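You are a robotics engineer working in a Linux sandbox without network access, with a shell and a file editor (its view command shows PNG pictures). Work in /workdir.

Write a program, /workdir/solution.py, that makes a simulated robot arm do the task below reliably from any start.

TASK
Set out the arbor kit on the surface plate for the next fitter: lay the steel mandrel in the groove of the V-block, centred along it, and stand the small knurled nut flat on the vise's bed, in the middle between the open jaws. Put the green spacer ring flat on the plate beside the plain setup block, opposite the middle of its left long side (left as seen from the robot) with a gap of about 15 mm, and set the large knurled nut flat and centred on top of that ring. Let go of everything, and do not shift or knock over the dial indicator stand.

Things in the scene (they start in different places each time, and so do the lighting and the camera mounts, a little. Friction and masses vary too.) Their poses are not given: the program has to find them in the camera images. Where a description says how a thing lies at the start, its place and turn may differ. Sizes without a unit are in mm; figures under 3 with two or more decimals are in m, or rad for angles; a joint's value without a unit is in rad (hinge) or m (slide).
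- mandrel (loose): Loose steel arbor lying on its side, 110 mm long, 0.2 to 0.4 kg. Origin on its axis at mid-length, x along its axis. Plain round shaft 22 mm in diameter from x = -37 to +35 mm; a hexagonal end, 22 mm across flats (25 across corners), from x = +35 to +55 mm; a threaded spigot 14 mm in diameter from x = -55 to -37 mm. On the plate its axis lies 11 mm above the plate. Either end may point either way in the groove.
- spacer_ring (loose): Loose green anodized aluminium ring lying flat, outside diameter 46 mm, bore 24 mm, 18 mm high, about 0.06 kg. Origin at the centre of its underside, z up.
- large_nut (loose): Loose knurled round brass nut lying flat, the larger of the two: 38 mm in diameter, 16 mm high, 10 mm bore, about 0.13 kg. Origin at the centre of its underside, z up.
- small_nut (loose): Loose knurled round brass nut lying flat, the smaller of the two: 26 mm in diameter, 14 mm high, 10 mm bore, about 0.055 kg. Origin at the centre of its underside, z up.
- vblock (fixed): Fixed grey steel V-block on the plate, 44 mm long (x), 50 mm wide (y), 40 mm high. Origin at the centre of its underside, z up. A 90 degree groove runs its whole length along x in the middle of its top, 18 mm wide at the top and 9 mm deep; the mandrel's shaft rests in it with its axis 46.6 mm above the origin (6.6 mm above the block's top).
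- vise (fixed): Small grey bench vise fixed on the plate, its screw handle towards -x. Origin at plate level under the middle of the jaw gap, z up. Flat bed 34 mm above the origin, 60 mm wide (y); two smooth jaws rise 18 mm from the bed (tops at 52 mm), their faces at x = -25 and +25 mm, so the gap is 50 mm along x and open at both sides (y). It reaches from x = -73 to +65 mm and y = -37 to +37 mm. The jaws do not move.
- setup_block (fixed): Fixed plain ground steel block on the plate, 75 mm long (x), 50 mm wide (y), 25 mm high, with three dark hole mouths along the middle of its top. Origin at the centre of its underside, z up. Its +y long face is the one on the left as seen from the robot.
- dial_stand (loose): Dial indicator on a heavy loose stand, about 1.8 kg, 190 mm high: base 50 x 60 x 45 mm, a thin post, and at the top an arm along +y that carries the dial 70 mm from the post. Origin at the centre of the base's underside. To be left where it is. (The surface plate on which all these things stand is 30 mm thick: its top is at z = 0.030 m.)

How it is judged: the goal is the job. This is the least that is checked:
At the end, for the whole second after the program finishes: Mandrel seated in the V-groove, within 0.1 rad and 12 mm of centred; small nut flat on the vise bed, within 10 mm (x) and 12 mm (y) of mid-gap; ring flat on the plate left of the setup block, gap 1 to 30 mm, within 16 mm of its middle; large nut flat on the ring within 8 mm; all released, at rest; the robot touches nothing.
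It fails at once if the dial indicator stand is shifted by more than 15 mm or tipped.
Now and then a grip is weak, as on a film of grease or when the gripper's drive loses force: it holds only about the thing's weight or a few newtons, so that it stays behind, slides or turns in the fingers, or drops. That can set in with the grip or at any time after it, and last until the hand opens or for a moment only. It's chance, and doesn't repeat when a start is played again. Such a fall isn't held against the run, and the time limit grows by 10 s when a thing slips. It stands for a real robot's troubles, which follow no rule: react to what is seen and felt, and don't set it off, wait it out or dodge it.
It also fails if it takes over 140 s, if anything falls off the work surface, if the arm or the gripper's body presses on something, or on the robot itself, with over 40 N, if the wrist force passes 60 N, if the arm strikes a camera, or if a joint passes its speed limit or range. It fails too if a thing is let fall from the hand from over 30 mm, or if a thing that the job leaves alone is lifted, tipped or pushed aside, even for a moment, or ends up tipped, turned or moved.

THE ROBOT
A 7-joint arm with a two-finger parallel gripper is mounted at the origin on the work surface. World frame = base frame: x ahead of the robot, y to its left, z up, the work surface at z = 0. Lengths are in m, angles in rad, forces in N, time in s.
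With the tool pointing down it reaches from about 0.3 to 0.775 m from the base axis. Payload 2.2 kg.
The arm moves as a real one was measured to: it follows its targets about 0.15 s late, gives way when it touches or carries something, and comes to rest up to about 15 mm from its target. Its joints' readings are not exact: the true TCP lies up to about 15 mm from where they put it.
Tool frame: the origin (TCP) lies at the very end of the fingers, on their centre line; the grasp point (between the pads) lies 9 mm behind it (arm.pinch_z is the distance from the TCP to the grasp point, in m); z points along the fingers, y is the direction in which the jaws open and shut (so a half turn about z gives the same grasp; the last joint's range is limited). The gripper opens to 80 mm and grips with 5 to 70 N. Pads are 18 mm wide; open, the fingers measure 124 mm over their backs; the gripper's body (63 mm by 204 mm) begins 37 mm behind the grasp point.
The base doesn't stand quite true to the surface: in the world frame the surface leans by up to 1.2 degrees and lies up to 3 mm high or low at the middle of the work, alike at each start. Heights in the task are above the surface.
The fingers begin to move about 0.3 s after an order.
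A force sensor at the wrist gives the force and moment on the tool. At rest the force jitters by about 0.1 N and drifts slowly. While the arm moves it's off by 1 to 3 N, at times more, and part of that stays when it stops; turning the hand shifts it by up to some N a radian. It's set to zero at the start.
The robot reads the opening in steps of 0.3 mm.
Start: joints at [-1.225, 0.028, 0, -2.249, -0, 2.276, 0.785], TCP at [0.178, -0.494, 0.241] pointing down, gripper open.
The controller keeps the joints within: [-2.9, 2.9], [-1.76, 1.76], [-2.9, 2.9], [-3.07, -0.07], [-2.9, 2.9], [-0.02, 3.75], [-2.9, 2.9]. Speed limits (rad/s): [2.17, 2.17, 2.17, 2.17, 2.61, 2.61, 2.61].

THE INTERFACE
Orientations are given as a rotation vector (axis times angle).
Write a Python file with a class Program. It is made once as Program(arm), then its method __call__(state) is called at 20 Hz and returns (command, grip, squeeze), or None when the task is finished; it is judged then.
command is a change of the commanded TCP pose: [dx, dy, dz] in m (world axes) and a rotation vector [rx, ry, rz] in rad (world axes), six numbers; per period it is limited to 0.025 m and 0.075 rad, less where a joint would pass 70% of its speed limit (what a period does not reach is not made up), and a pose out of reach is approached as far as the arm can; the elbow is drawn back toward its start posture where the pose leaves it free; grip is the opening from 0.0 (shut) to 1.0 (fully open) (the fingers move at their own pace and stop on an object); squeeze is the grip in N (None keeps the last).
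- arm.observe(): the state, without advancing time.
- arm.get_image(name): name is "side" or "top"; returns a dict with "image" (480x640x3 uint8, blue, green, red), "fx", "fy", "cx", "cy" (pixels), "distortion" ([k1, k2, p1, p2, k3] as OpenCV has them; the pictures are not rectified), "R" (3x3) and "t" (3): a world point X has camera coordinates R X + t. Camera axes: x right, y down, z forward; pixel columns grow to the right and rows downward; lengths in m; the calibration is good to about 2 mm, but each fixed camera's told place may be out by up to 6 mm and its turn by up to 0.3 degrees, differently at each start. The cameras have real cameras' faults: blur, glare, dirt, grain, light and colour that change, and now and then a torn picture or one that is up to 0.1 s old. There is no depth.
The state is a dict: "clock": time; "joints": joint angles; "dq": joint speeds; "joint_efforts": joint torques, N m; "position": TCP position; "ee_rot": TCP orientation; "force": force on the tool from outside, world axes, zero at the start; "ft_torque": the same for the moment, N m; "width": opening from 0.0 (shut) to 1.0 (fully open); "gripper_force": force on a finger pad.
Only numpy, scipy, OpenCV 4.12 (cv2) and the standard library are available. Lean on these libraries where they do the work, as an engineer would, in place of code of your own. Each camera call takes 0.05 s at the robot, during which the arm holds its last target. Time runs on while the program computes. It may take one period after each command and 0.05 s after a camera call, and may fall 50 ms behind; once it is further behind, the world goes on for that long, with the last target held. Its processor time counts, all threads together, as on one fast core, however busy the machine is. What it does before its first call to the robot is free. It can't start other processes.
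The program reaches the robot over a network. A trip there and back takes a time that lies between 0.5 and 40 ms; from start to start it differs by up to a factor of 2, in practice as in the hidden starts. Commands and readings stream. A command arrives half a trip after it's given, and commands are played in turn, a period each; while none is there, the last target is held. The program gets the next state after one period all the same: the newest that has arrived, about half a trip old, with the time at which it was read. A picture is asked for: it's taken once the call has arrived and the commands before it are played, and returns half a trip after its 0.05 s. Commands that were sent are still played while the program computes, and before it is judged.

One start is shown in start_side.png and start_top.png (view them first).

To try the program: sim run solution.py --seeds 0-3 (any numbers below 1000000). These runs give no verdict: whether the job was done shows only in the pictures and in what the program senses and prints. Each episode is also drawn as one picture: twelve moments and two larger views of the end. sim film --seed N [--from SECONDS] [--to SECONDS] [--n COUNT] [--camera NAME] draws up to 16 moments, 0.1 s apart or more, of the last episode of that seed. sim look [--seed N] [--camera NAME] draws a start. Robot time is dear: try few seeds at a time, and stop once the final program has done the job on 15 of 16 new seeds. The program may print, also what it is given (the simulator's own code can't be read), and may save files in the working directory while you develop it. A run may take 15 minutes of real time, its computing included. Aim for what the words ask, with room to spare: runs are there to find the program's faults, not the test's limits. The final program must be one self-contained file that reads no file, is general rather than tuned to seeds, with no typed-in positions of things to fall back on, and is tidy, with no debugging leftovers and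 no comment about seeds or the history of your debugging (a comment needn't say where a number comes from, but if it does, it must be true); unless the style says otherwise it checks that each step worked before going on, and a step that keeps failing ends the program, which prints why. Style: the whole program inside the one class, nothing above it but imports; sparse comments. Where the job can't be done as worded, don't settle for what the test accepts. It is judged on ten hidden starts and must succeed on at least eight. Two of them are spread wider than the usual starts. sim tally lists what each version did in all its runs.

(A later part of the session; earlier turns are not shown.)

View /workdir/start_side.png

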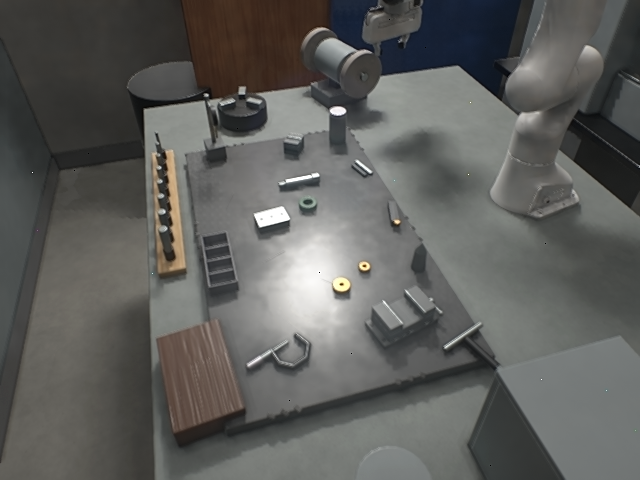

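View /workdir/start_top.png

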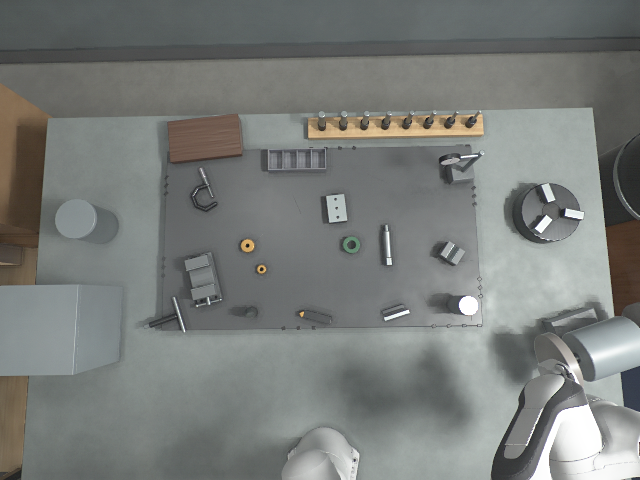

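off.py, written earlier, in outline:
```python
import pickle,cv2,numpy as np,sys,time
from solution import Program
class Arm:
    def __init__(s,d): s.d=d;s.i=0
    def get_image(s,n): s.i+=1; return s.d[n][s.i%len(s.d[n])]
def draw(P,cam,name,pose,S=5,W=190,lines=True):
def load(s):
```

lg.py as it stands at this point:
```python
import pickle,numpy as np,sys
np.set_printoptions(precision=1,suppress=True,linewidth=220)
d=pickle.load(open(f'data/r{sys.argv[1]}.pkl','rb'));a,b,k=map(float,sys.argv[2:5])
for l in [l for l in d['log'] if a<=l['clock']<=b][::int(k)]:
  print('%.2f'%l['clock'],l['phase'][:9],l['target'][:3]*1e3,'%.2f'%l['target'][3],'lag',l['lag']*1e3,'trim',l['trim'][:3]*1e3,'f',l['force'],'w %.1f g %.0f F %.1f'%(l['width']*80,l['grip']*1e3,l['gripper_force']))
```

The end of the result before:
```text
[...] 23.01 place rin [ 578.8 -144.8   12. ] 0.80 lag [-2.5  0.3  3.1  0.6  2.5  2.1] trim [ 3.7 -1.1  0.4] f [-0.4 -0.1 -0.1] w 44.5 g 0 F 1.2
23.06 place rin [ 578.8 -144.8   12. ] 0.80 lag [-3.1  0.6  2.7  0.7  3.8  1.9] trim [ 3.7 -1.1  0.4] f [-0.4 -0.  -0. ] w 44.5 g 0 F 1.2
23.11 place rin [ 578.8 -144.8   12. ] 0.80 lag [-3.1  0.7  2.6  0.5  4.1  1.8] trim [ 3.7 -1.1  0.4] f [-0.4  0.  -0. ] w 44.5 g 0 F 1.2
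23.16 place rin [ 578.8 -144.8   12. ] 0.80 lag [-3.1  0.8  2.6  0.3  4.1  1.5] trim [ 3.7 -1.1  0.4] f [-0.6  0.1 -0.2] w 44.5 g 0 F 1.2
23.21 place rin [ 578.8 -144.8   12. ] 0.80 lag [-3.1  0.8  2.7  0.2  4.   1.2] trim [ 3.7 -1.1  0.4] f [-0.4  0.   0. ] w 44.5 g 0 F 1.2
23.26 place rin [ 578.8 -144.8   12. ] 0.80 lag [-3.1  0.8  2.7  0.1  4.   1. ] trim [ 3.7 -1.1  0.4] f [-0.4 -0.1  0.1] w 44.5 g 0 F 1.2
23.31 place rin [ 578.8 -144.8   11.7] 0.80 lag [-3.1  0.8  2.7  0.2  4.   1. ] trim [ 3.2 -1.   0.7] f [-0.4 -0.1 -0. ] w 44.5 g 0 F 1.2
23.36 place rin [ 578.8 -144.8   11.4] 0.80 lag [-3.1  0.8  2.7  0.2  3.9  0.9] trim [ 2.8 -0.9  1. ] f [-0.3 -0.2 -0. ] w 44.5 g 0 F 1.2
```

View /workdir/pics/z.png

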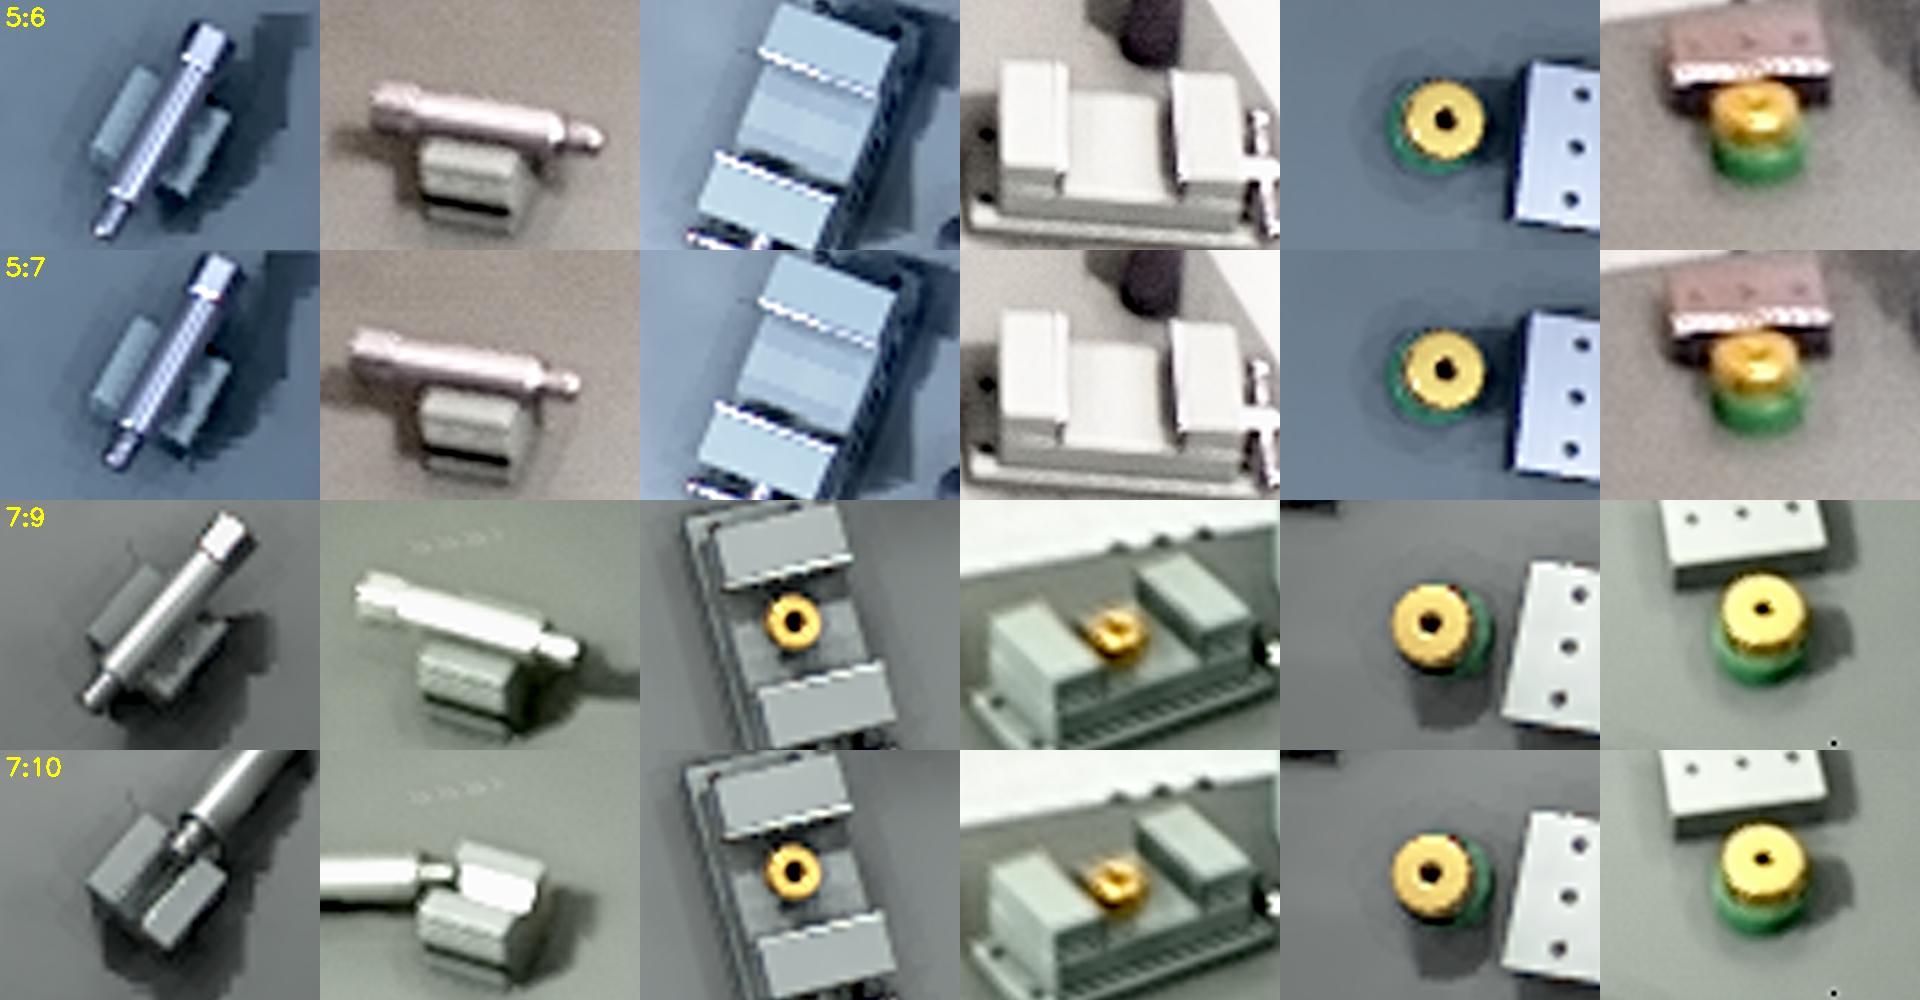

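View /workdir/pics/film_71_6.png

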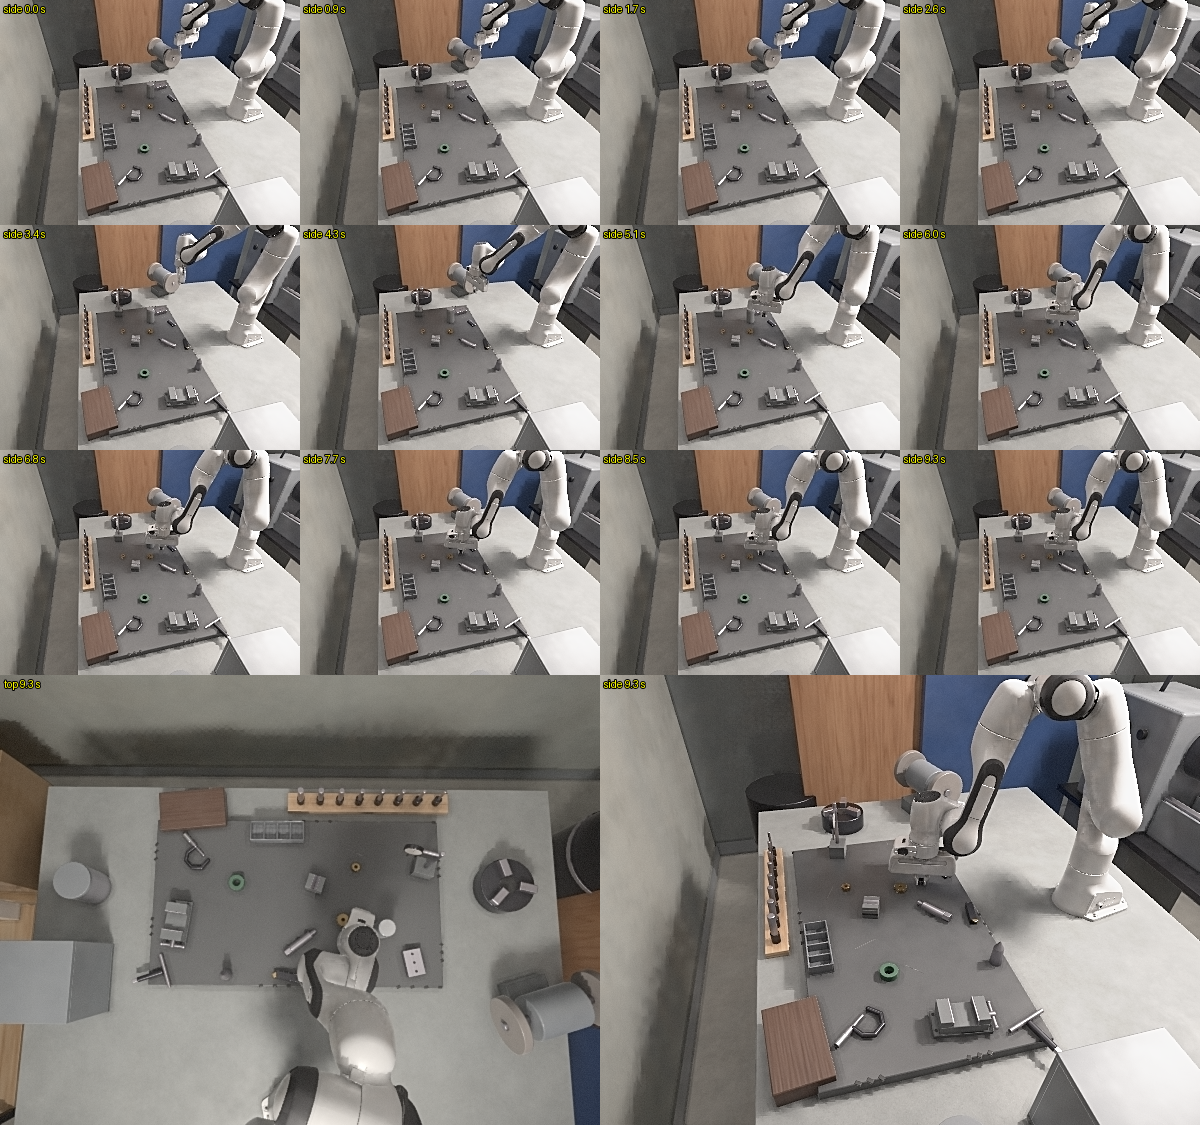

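```bash
cd /workdir; cat > bias.py <<'E'
from off import *
np.set_printoptions(precision=2,suppress=True,linewidth=200)
P=Program(None);D={s:pickle.load(open(f'data/r{s}.pkl','rb')) for s in sys.argv[1:]}
for dz in(0,-.001,-.002,-.003):
  A=[];b=[]
  for s,d in D.items():
    P.told,P.pairs,P.errors,P.things=d['told'],d['pairs'],d['errors'],d['things']
    Q=np.array([l['joints'] for l in d['log']]);H=P.hand_poses(Q,P.errors);M0=P.camera_matrix('top',P.errors)
    P.sightings=[(q,c,p+[0,0,dz*(c=='side')],u,w) for q,c,p,u,w in d['sightings']];P.calibrate()
    for n,h,p in d['ev']:
      h2=P.hand_poses(Q[np.abs(H-h).sum((1,2)).argmin()],P.errors)[0];z=p[2]+.016
      p2=P.ground(P.matrix['top'],P.project(M0,np.r_[p[:2],z]),z);A.append(h2[:2,1]);b.append((p2-h2[:2,3])@h2[:2,1]*1e3)
  x=np.linalg.lstsq(np.array(A),np.array(b),rcond=None)[0];print(dz,len(b),x,'rms',np.sqrt(np.mean(np.square(b))))
lim=np.array([2.17]*4+[2.61]*3)
for s,d in D.items():
  v=np.array([np.abs(l['dq'])/lim for l in d['log']]);i=v.max(1).argmax();l=d['log'][i];print(s,v.max(0),l['clock'],l['phase'],l['joints'],l['target'])
E
export OMP_NUM_THREADS=1 OPENBLAS_NUM_THREADS=1; python3 bias.py 5 7 8; python3 lg.py 8 62 68.4 4
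```

```bash
cd /workdir; sed -n 56,400p solution.py
```

```text
0 9 [1.13 2.45] rms 1.5758893810829386
-0.001 9 [0.9  1.91] rms 1.233347758134644
-0.002 9 [0.68 1.39] rms 0.9162365156914591
-0.003 9 [0.47 0.88] rms 0.64522728064287
5 [0.29 0.5  0.27 0.65 0.15 0.23 0.58] 46.1167 pick mandrel [-0.53  0.23  0.02 -2.19 -0.04  2.46 -0.46] [ 0.56 -0.29  0.13  0.81  0.    0.  ]
7 [0.32 0.48 0.34 0.65 0.23 0.24 0.58] 77.8833 inspect [ 0.5   0.24  0.04 -2.22 -0.05  2.46  0.43] [0.39 0.27 0.12 0.86 0.   0.  ]
8 [0.3  0.56 0.31 0.85 0.16 0.42 0.69] 70.5333 inspect [ 0.69  0.33 -0.   -2.04 -0.03  2.08  0.8 ] [0.29 0.27 0.13 0.68 0.1  0.  ]
62.03 pick mand [ 643.5 -246.6   11.3] 1.22 lag [ 0.6  0.3 -0.8  4.6 -6.4 -2.4] trim [ 7.8  2.  -1.2] f [ 0.7  0.3 -0.3] w 21.0 g 0 F 44.4
62.23 place man [ 643.5 -246.6   16.2] 1.22 lag [ 0.6  0.2 -0.8  4.6 -6.4 -2.4] trim [ 8.1  2.1 -1.5] f [ 0.7  0.4 -0.5] w 21.0 g 0 F 44.4
62.43 place man [ 643.5 -246.6   20.1] 1.22 lag [ 0.4  0.4  3.9  4.8 -6.1 -2.3] trim [ 8.4  2.3 -0.8] f [ 0.4  0.4 -1.8] w 21.0 g 0 F 44.4
62.63 place man [ 643.5 -246.6   38.8] 1.22 lag [-1.4  0.7  5.5  5.7 -1.6 -3. ] trim [ 8.1  2.6 -0.1] f [ 0.9  0.6 -4.1] w 21.0 g 0 F 44.4
62.83 place man [ 643.5 -246.6   76.1] 1.22 lag [-7.   4.2  2.6  7.2 11.8 -8.6] trim [ 5.5  4.  -0.1] f [ 0.4  0.1 -4.4] w 21.0 g 0 F 44.4
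63.03 place man [ 643.5 -246.6  119.1] 1.22 lag [-9.8  5.6 -8.6 11.3 12.8 -2.4] trim [ 0.3  7.2 -0.1] f [ 1.4  0.2 -2.4] w 21.0 g 0 F 44.4
63.23 place man [ 643.5 -246.6  152.9] 1.22 lag [ -3.8   0.7 -11.1   6.8   4.7   6. ] trim [-3.4  8.8 -0.1] f [ 0.6  0.9 -3.1] w 21.0 g 0 F 44.4
63.43 place man [ 643.5 -246.6  165.6] 1.22 lag [ 0.2 -3.  -9.8 -0.5  6.8  3.8] trim [-3.8  7.7 -0.1] f [ 0.7  0.8 -1.4] w 21.0 g 0 F 44.4
63.63 place man [ 640.7 -236.   165.6] 1.21 lag [ 4.4 -3.5 -1.9 -5.6  0.9  1.6] trim [-2.5  5.8 -0.9] f [ 1.3 -0.2 -2.2] w 21.0 g 0 F 44.4
63.83 place man [ 632.5 -204.8  165.6] 1.18 lag [  8.6   0.8   7.8  -6.1 -10.    8.7] trim [-2.5  5.8 -0.9] f [ 0.9 -1.2 -3.3] w 21.0 g 0 F 44.4
64.03 place man [ 619.4 -155.4  165.6] 1.14 lag [  6.7  -0.2   9.3  -6.  -14.1  17.8] trim [-2.5  5.8 -0.9] f [ 2.4 -0.4 -2.3] w 21.0 g 0 F 44.4
64.23 place man [602.4 -91.1 165.6] 1.08 lag [  8.7  -5.3   7.7 -10.  -19.4  26.3] trim [-2.5  5.8 -0.9] f [ 1.2 -0.7 -2.6] w 21.0 g 0 F 44.4
64.43 place man [582.7 -16.7 165.6] 1.01 lag [ 11.5  -8.1   6.6 -10.2 -23.7  27.3] trim [-2.5  5.8 -0.9] f [ 1.7  0.3 -3.6] w 21.0 g 0 F 44.4
64.63 place man [561.6  62.7 165.6] 0.94 lag [ 13.2 -10.8   6.1  -7.1 -24.4  22.5] trim [-2.5  5.8 -0.9] f [ 0.6 -0.2 -3. ] w 21.0 g 0 F 44.4
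64.83 place man [540.8 141.4 165.6] 0.87 lag [ 14.5 -11.7   6.   -4.9 -13.8  12.3] trim [-2.5  5.8 -0.9] f [ 1.8  0.5 -3.2] w 21.0 g 0 F 44.4
65.03 place man [521.6 213.8 165.6] 0.80 lag [ 16.5 -10.9   2.2  -8.7  -1.    4.4] trim [-2.5  5.8 -0.9] f [-0.4  1.3 -2.2] w 21.0 g 0 F 44.4
65.23 place man [505.5 274.7 165.6] 0.75 lag [ 15.4  -9.5   3.2 -10.2   7.    0. ] trim [-2.5  5.8 -0.9] f [-0.7  0.5 -3.8] w 21.0 g 0 F 44.4
65.43 place man [493.5 319.9 165.6] 0.71 lag [13.7 -8.4  5.3 -9.5 10.3 -2.5] trim [-2.5  5.8 -0.9] f [ 0.9  1.4 -3.6] w 21.0 g 0 F 44.4
65.63 place man [486.6 346.  165.6] 0.69 lag [12.2 -7.1  5.7 -8.5 11.8 -4.2] trim [-2.5  5.8 -0.9] f [ 1.2  0.6 -2.8] w 21.0 g 0 F 44.4
65.83 place man [485.  352.  165.6] 0.68 lag [10.6 -5.4  5.6 -7.4 12.  -5.4] trim [-2.5  5.8 -0.9] f [ 0.3  1.4 -3.6] w 21.0 g 0 F 44.4
66.03 place man [485.  352.  165.6] 0.68 lag [ 6.9 -4.2  4.8 -9.6 16.9 -5.9] trim [2.3 3.3 1.6] f [ 0.4  0.7 -3.3] w 21.0 g 0 F 44.4
66.23 place man [485.  352.  152.7] 0.68 lag [  1.2  -2.1   2.5 -14.1  22.8   2.8] trim [4.2 1.6 2.8] f [ 1.5  0.2 -1.7] w 21.0 g 0 F 44.4
66.43 place man [485.  352.  121.6] 0.68 lag [ 0.8  1.4  6.4 -1.   6.1  7.6] trim [4.3 1.6 2.8] f [ 0.1 -0.3 -1.5] w 21.0 g 0 F 44.4
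66.63 place man [485.  352.   90.5] 0.68 lag [ 0.8  1.  15.   7.8 -5.1  6.2] trim [4.8 2.3 2.8] f [ 0.7  0.9 -2.6] w 21.0 g 0 F 44.4
66.83 place man [485.  352.   77.7] 0.68 lag [ 1.1  0.7 16.1 10.6 -8.7  4.6] trim [5.4 2.8 2.8] f [ 1.4  0.4 -4.4] w 21.0 g 0 F 44.4
67.03 place man [485.  352.   68.7] 0.68 lag [-1.  -1.   7.3  6.1 -2.9  4.4] trim [5.5 2.7 2.8] f [ 0.6  0.2 -2.6] w 21.0 g 0 F 44.4
67.23 place man [485.  352.   62.4] 0.68 lag [-2.9 -2.5  1.3  1.   3.8  4.1] trim [4.1 1.5 2.8] f [ 1.6  0.2 -2.1] w 21.0 g 0 F 44.4
67.43 place man [485.  352.   59.7] 0.68 lag [-1.4 -1.5  3.   5.  -2.   3.3] trim [3.  0.5 3.9] f [ 0.9 -0.  -3.6] w 21.0 g 0 F 44.4
67.63 place man [485.  352.   53.9] 0.68 lag [-2.1 -1.9  0.8  2.   0.7  2.4] trim [ 2.1 -0.4  4.8] f [ 1.1  0.4 -2.5] w 21.0 g 0 F 44.4
67.83 place man [485.  352.   49.9] 0.68 lag [-1.2 -0.8 -0.7  0.5  1.1  1.5] trim [ 1.1 -1.2  4.5] f [ 0.8  0.1 -2.7] w 21.0 g 0 F 44.4
68.03 place man [485.  352.   45.9] 0.68 lag [-0.   0.1 -0.8  0.2  0.3  0.6] trim [ 0.9 -1.3  4.2] f [ 1.1  0.2 -2.3] w 21.0 g 0 F 44.4
68.23 place man [485.  352.   44.9] 0.68 lag [ 0.1  0.8 -4.2 -0.  -1.  -0.1] trim [ 0.9 -1.1  3.5] f [ 1.4 -0.3 -0.2] w 21.0 g 0 F 44.4
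```

```text

    # ---------------------------------------------------------------- the job

    def run(self):
        self.take_control()
        try:
            self.survey()
            yield from self.calibrate_hand()
            yield from self.set_out()
            print("The kit is set out.")
        except (self.Failure, self.Mishap) as reason:
            print(f"Stopped: {reason}.")
        yield from self.wait(0.3)

    def set_out(self):
        tries = dict.fromkeys(self.GRIPS, 0)
        while todo := [name for name in self.GRIPS if not self.in_place(name)]:
            plans, hindrances = [], []
            for name in todo:
                try:
                    if tries[name] == self.TRIES:
                        raise self.Failure(f"the {name} is not in place after {self.TRIES} tries")
                    plans.append((*self.plan(name, self.next_place(name, todo)), name))
                except self.Failure as reason:
                    hindrances.append(str(reason))
            if not plans:
                raise self.Failure("; ".join(hindrances))
            _, pick, place, name = min(plans, key=lambda plan: plan[0])
            if self.state["clock"] > self.deadline - 12:
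                raise self.Failure(f"no time is left for the {name}")
            tries[name] += 1
            try:
                yield from self.pick(name, pick)
                yield from self.place(name, place)
            except self.Mishap as reason:
                print(f"{self.state['clock']:.1f} s, {name}: {reason}")
                yield from self.recover(name, pick)
            yield from self.inspect()

    def next_place(self, name, todo):
        """Where to take a thing now: to its goal, or out of the ring's way."""
        spot = self.goal("ring")
        if name == "ring":
            if self.from_edge(spot) < 0.005:
                raise self.Failure("the setup block is too near the plate's edge for the ring to "
                                   "stand beside it with a gap of about 15 mm")
            self.map_obstacles(skip=("ring", "block"))
            if self.clearance(spot[None, None, :3], 0)[0] < 0.027:
                raise self.Failure("something is in the ring's place")
        if name != "large nut" or "ring" not in todo:
            return self.goal(name)
        if self.pose(name)[2] == 0 and np.linalg.norm((self.pose(name) - spot)[:2]) > 0.06:
            raise self.Failure("the large nut has no ring to stand on")
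        self.map_obstacles(skip=(name,))
        places = np.pad(self.cells[::5, ::5][self.on_plate(0.1)[::5, ::5]], ((0, 0), (0, 1)))
        away = np.linalg.norm(places - spot[:3], axis=1)
        room = np.min([self.clearance(places[:, None], 0), away - 0.04,
                       self.lookup(self.clutter, places[:, None])[:, 0] + 0.02], 0)
        return np.r_[places[(room.clip(0, 0.08) - 0.1 * away).argmax()], 0]

    def goal(self, name):
        """Where a thing belongs, as x, y, z of its underside and yaw."""
        if name == "mandrel":
            return self.pose("vblock") + (0, 0, self.SEAT, 0)
        if name == "small nut":
            return self.pose("vise") + (0, 0, 0.034, 0)
        if name == "large nut":
            return self.pose("ring") + (0, 0, self.ROUND["ring"][2], 0)
        block = self.pose("block")
        left = self.turn(block[3])[:, 1]
        left = left * np.sign(left[1])
        places = [block + np.r_[left * (0.025 + gap + 0.023), 0] for gap in (0.015, 0.013, 0.011)]
        return next((p for p in places if self.from_edge(p) > 0.005), places[0])

    def from_edge(self, pose):
        return min(*(pose[:2] - self.plate[:, 0]), *(self.plate[:, 1] - pose[:2]))

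    def in_place(self, name):
        pose, goal = self.pose(name), self.goal(name)
        along, across, up = np.abs((pose - goal)[:3] @ self.turn(goal[3]))
        if name == "mandrel":
            return up < 0.003 and along < 0.007 and across < 0.007 and abs(np.sin(pose[3] - goal[3])) < 0.1
        return up < 0.003 and np.hypot(along, across) < (0.004 if name == "large nut" else 0.005)

    def plan(self, name, goal):
        """The cost and the hand poses of the roomiest way to pick a thing up and set it down."""
        self.map_obstacles(skip=(name,))
        pose, diameter, mandrel = self.pose(name), self.GRIPS[name][0], name == "mandrel"
        free, half_turns = np.arange(-31, 46) * 0.1, np.arange(-2, 2) * np.pi
        pick_yaws = half_turns + pose[3] % np.pi if mandrel else free
        place_yaws = {"mandrel": half_turns + goal[3] % np.pi,
                      "small nut": np.add.outer(half_turns + goal[3] % np.pi,
                                                np.arange(-3, 4) * 0.1).ravel()}.get(name, free)
        grasps = sorted((5 * abs(pitch) + 80 * max(abs(shift) - 0.005, 0), pitch, shift)
                        for pitch in np.arange(-4, 5) * 0.15
                        for shift in (np.arange(-25, 26, 10) / 1000 if mandrel else (0,)))
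        best = (np.inf,)
        for penalty, pitch, shift in grasps:
            if penalty > best[0] - 0.5 and penalty > 0:
                break
            picks, pick_cost = self.hand_options(name, pose, pick_yaws, pitch, shift,
                                                 (0, 0.1, -0.1) if mandrel else (0,), diameter + 0.024)
            if mandrel:  # its centre of mass lies towards the hexagon
                pick_cost += 80 * np.abs(shift * np.cos(picks[:, 3] - pose[3]) - 0.005)
            if pick_cost.min() + penalty > best[0]:
                continue
            places, place_cost = self.hand_options(name, goal, place_yaws, pitch, shift,
                                                   np.arange(-3, 4) * 0.11, diameter + 0.016)
            if name == "small nut":
                place_cost += 3 * np.sin(places[:, 3] - goal[3]) ** 2
            cost = ((pick_cost + 0.15 * np.abs(picks[:, 3] - self.target[3]))[:, None] + place_cost
                    + 0.15 * np.abs(picks[:, 3, None] - places[:, 3]) + penalty)
            a, b = np.unravel_index(cost.argmin(), cost.shape)
            if cost[a, b] < best[0]:
                best = cost[a, b], picks[a], places[b]
        if best[0] >= self.BLOCKED:
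            raise self.Failure(f"the hand has no room to move the {name}")
        return best

    def hand_options(self, name, pose, yaws, pitch, shift, rolls, opening):
        """Hand poses that hold a thing at pose, and their costs."""
        diameter, middle, reach = self.GRIPS[name]
        yaws = yaws[np.abs(np.pi / 4 + np.arctan2(pose[1], pose[0]) - yaws) < 2.5]
        hands = np.array([(*pose[:2], pose[2] + middle, yaw, pitch, roll)
                          for yaw in yaws for roll in rolls])
        slant = 0.009 * np.sin(pitch)
        hands[:, :3] += Rotation.from_euler("ZX", hands[:, [3, 5]]).apply(
            (shift - slant, 0, abs(slant) - reach))
        # a rolled hand stands on a fingertip or on the thing's rim
        hands[:, 2] += (np.abs(hands[:, 5]) * (diameter / 2 + 0.01) - 0.002).clip(0)
        wrist = np.linalg.norm((hands[:, :3] - self.attitude(hands).apply((0, 0, 0.22)))[:, :2], axis=1)
        strain = (0.37 - wrist).clip(0) + (wrist - 0.77).clip(0)
        return hands, (self.crowding(hands, opening, pose[2] + 0.005)
                       + 8 * np.abs(hands[:, 5]) + 100 * strain)

    def pick(self, name, hand):
        diameter, middle, _ = self.GRIPS[name]
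        base = self.pose(name)[2]
        self.grip = diameter + 0.024
        self.map_obstacles(skip=())
        yield from self.travel(self.level(base + 0.04, hand))
        if (yield from self.descend(hand[2], hand[2], base + 2 * middle)):
            if self.hand()[2, 3] > hand[2] + 0.003:
                raise self.Mishap("the fingers met something on the way down")
        else:
            yield from self.settle(0.001, 0.6)
        self.grip = 0
        yield from self.wait(0.45)
        yield from self.fingers_at_rest()
        if not -0.006 < self.opening() - diameter < 0.003:
            raise self.Mishap(f"the fingers closed to {1000 * self.opening():.0f} mm")
        self.held = self.opening()
        self.too_high = self.hand()[2, 3] - hand[2]

    def place(self, name, hand):
        self.map_obstacles(skip=(name,))
        yield from self.move(self.level(self.target[2] + 0.008), 0.04)
        if self.state["gripper_force"] < self.SQUEEZE / 2:
            raise self.Mishap("the grip is weak")
        expected = hand[2] + self.too_high
        if not (yield from self.set_down(name, self.level(expected, hand))):
            raise self.Mishap("nothing was felt where it should have been set down")
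        if self.hand()[2, 3] > expected + 0.013:
            raise self.Mishap("it met something above its place")
        yield from self.release()

    def set_down(self, name, hand):
        diameter, middle, reach = self.GRIPS[name]
        load = [(0.08 if name == "mandrel" else diameter / 2, -diameter / 2, diameter / 2,
                 middle - reach + 0.009 * abs(hand[4]))]
        if np.abs(hand - self.target)[[0, 1, 3]].max() > 1e-6:
            yield from self.travel(self.level(hand[2] + 0.03, hand), load)
        return (yield from self.descend(hand[2] - 0.012, hand[2], hand[2] + 0.018))

    def release(self):
        self.held, self.grip = None, min(self.opening() + 0.018, 0.08)
        yield from self.wait(0.4, trimmed=False)
        yield from self.fingers_at_rest()
        yield from self.move(self.level(self.target[2] + 0.028), 0.07)

    def fingers_at_rest(self):
        widths = [np.inf] * 3
        for _ in range(30):
            widths.append(self.opening())
            if np.ptp(widths[-4:]) < 0.0005:
                return
            yield from self.step(self.target, trimmed=False)

    def recover(self, name, origin):
        """Backs off and puts whatever is still in the hand back where it came from."""
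        self.held, self.guarded = None, False
        if np.linalg.norm(self.state["force"]) > 15:
            self.target = self.trail[0]
            self.trail = [self.target] * 7
        yield from self.wait(0.5, trimmed=False)
        if self.grip == 0 and self.opening() > 0.008:
            if not (yield from self.set_down(name, origin)):
                raise self.Failure(f"nothing was felt to put the {name} back on")
            yield from self.release()
        else:
            yield from self.move(self.level(self.target[2] + 0.02), 0.08)
        self.guarded = True

    def inspect(self):
        """Draws the arm back out of both views and finds the loose things afresh."""
        side = 1 if self.target[1] > 0 else -1
        self.map_obstacles(skip=())
        yaw = np.clip(self.target[3], -0.7, 0.7)
        yield from self.travel(np.array([0.25, 0.25 * side, 0.14, yaw, 0, 0]), precise=False)
        yield from self.wait(0.15)
        self.photograph(4)
        self.locate_mandrel()
        self.locate_round("small nut")
        self.locate_round("large nut")
        if self.pose("large nut")[2] != self.ROUND["ring"][2]:
            self.locate_round("ring")

    def calibrate_hand(self):
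        """Shows the shut fingers to the cameras and touches the plate at three free spots."""
        self.grip = 0
        scene = dict(self.images), dict(self.fields)
        self.map_obstacles(skip=())
        yield from self.move((0.3, -0.33, 0.2, 0, 0, 0))
        seen = 0
        for wish in ((0.48, -0.25), (0.64, 0.0), (0.48, 0.27)):
            yield from self.travel(self.level(0.045, self.free_spot(wish)))
            yield from self.wait(0.35, trimmed=False)
            seen += self.sight_hand()
            if not (yield from self.descend(-0.02, 0.006, 0)) or self.hand()[2, 3] > 0.012:
                raise self.Failure("the plate was not felt where it was seen")
            self.sightings.append((self.state["joints"], None, np.zeros(3), 0, 0.0004))
            self.calibrate()
        if not seen:
            raise self.Failure("the fingers could not be made out in the side picture")
        self.images, self.fields = scene
        self.find_plate()
        self.map_clutter()

    def free_spot(self, wish):
        """A pose near wish over bare plate, broadside to the side camera and in its view."""
        places = self.cells[::5, ::5][self.on_plate(0.06)[::5, ::5]]
        places = places[np.linalg.norm(places - wish, axis=1) < 0.15]
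        rays = self.eye(self.matrix["side"]) - np.c_[places, np.full(len(places), 0.045)]
        hands = np.c_[places, 0 * places[:, 0], np.arctan2(rays[:, 1], rays[:, 0]), 0 * places]
        sight = (hands[:, None, :3] + (0, 0, 0.045)
                 + (rays / rays[:, 2:])[:, None] * np.linspace(-0.045, 0.06, 12)[:, None])
        cost = (self.crowding(hands, 0.03, 0) + 5 * np.linalg.norm(places - wish, axis=1)
                + 2 * (1 - self.clearance(sight, 0) / 0.035).clip(0)
                + (1 - self.lookup(self.clutter, sight[:, :4]).min(1) / 0.03).clip(0)
                + 5 * (1 - self.lookup(self.clutter, hands[:, None])[:, 0] / 0.035).clip(0))
        return hands[cost.argmin()]

    def sight_hand(self):
        before = self.arm.observe()["joints"]
        self.photograph(3)
        joints = (before + self.arm.observe()["joints"]) / 2
        score, point, pixel = self.find_cap(joints, 12)
        if score > 0.45:
            self.sightings.append((joints, "top", point, pixel, 0.25))
        score, point, pixel = self.find_pads(joints, 11)
        if score > 0.4:
            self.sightings.append((joints, "side", point, pixel, 0.25 / score))
        self.calibrate()
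        return score > 0.4

    # ---------------------------------------------------------------- wire models

    def build_models(self):
        def box(xs, ys, zs):
            return [(x, y, z) for x in xs for y in ys for z in zs]

        def circle(r, n=24):
            return [(r * np.cos(a), r * np.sin(a)) for a in np.arange(n) * 2 * np.pi / n]

        def drum(r, zs, x=0):
            return [(x + a, b, z) for a, b in circle(r) for z in zs]

        def rod(r, xs, z, n=24):
            return [(x, a, z + b) for a, b in circle(r, n) for x in xs]

        def flank(side):
            return [(x, side * y, z) for x in (-22, 22)
                    for y, z in ((0, 0), (25, 0), (25, 40), (9, 40), (0, 31))]

        # name: (height of the face that is searched for, whether its turn matters, convex parts), in mm
        shapes = {
            "plate": (0, False, [box((-250, 250), (-430, 430), (-30, 0))]),
            "block": (25, True, [box((-37.5, 37.5), (-25, 25), (0, 25))]
                      + [drum(4.5, (24, 25), x) for x in (-25, 0, 25)]),
            "vise": (52, True, [
                box((-65, 65), (-37, 37), (0, 6)), box((-51, 51), (-30, 30), (6, 34)),
                box((-52, -25), (-31, 31), (34, 52)), box((25, 52), (-31, 31), (34, 52)),
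                box((-72, -67), (-34, 34), (28, 33)), rod(5, (-73, -52), 30.5)]),
            "mandrel": (11, True, [rod(11, (-37, 35), 11), rod(12.7, (35, 55), 11, 6),
                                    rod(7, (-55, -37), 11)]),
            "vblock": (40, True, [flank(1), flank(-1)]),
            "stand": (45, True, [box((-25, 25), (-30, 30), (0, 45)), drum(6, (45, 190)),
                                  box((-3, 3), (0, 45), (168, 174))]),
            "tray": (32, True, [box((-30, 30), (-80, 80), (0, 32))]),
            "post": (190, False, [drum(6, (45, 190))]),
            "can": (100, False, [drum(23.5, (0, 100))]),
            "centre": (0, False, [drum(16, (0,)) + drum(13, (51,)) + [(0, 0, 75)]]),
        }
        for name, sizes in self.ROUND.items():
            r, bore, h = 1000 * np.array(sizes)
            shapes[name] = (h, False, [drum(r, (0, h)), drum(bore, (h - 1, h))])
        self.models = {name: self.wire_model(*shape) for name, shape in shapes.items()}
        self.models["centre's rival"] = self.models["centre"]
        self.streaks = list(self.streak_templates())
        self.cells = np.moveaxis(np.indices(self.GRID), 0, 2) * self.CELL + self.CORNER

    def wire_model(self, level, turns, parts):
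        """Samples the edges of convex parts as rows of point, tangent, two normals, length."""
        rows, planes = [], []
        parts = [np.array(part, float) / 1000 for part in parts]
        for part in parts:
            hull = ConvexHull(part)
            planes.append(np.unique(hull.equations.round(6), axis=0))
            for i, neighbours in enumerate(hull.neighbors):
                for k, j in enumerate(neighbours):
                    n1, n2 = hull.equations[[i, j], :3]
                    if j > i and n1 @ n2 < 0.9999:
                        a, b = part[np.delete(hull.simplices[i], k)]
                        length = np.linalg.norm(b - a)
                        n = int(np.ceil(length / 0.003))
                        rows += [np.r_[a + (b - a) * (m + 0.5) / n, (b - a) / length, n1, n2,
                                       length / n] for m in range(n)]
        model = {"level": level / 1000, "rows": np.array(rows), "planes": planes, "parts": parts,
                 "turns": turns}
        points, tangents, lengths = self.outline(model, np.array([1e-3, 1e-3, 10.0]))
        face = (np.abs(points[:, 2] - model["level"]) < 0.02) & (np.abs(tangents[:, 2]) < 0.1)
        model["templates"] = [(yaw, self.template(points[face], tangents[face], lengths[face], yaw))
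                              for yaw in np.arange(18 * turns) * np.pi / 18]
        return model

    def outline(self, model, eye):
        """The creases and contours of a model that can be seen from eye."""
        rows = model["rows"]
        rays = eye - rows[:, :3]
        front1, front2 = (np.sum(rays * rows[:, k:k + 3], 1) > 0 for k in (6, 9))
        crease = np.sum(rows[:, 6:9] * rows[:, 9:12], 1) < 0.8
        rows = rows[(front1 ^ front2) | (crease & front1 & front2)]
        rows = rows[self.in_view(model, rows[:, :3], eye)]
        return rows[:, :3], rows[:, 3:6], rows[:, 12]
```

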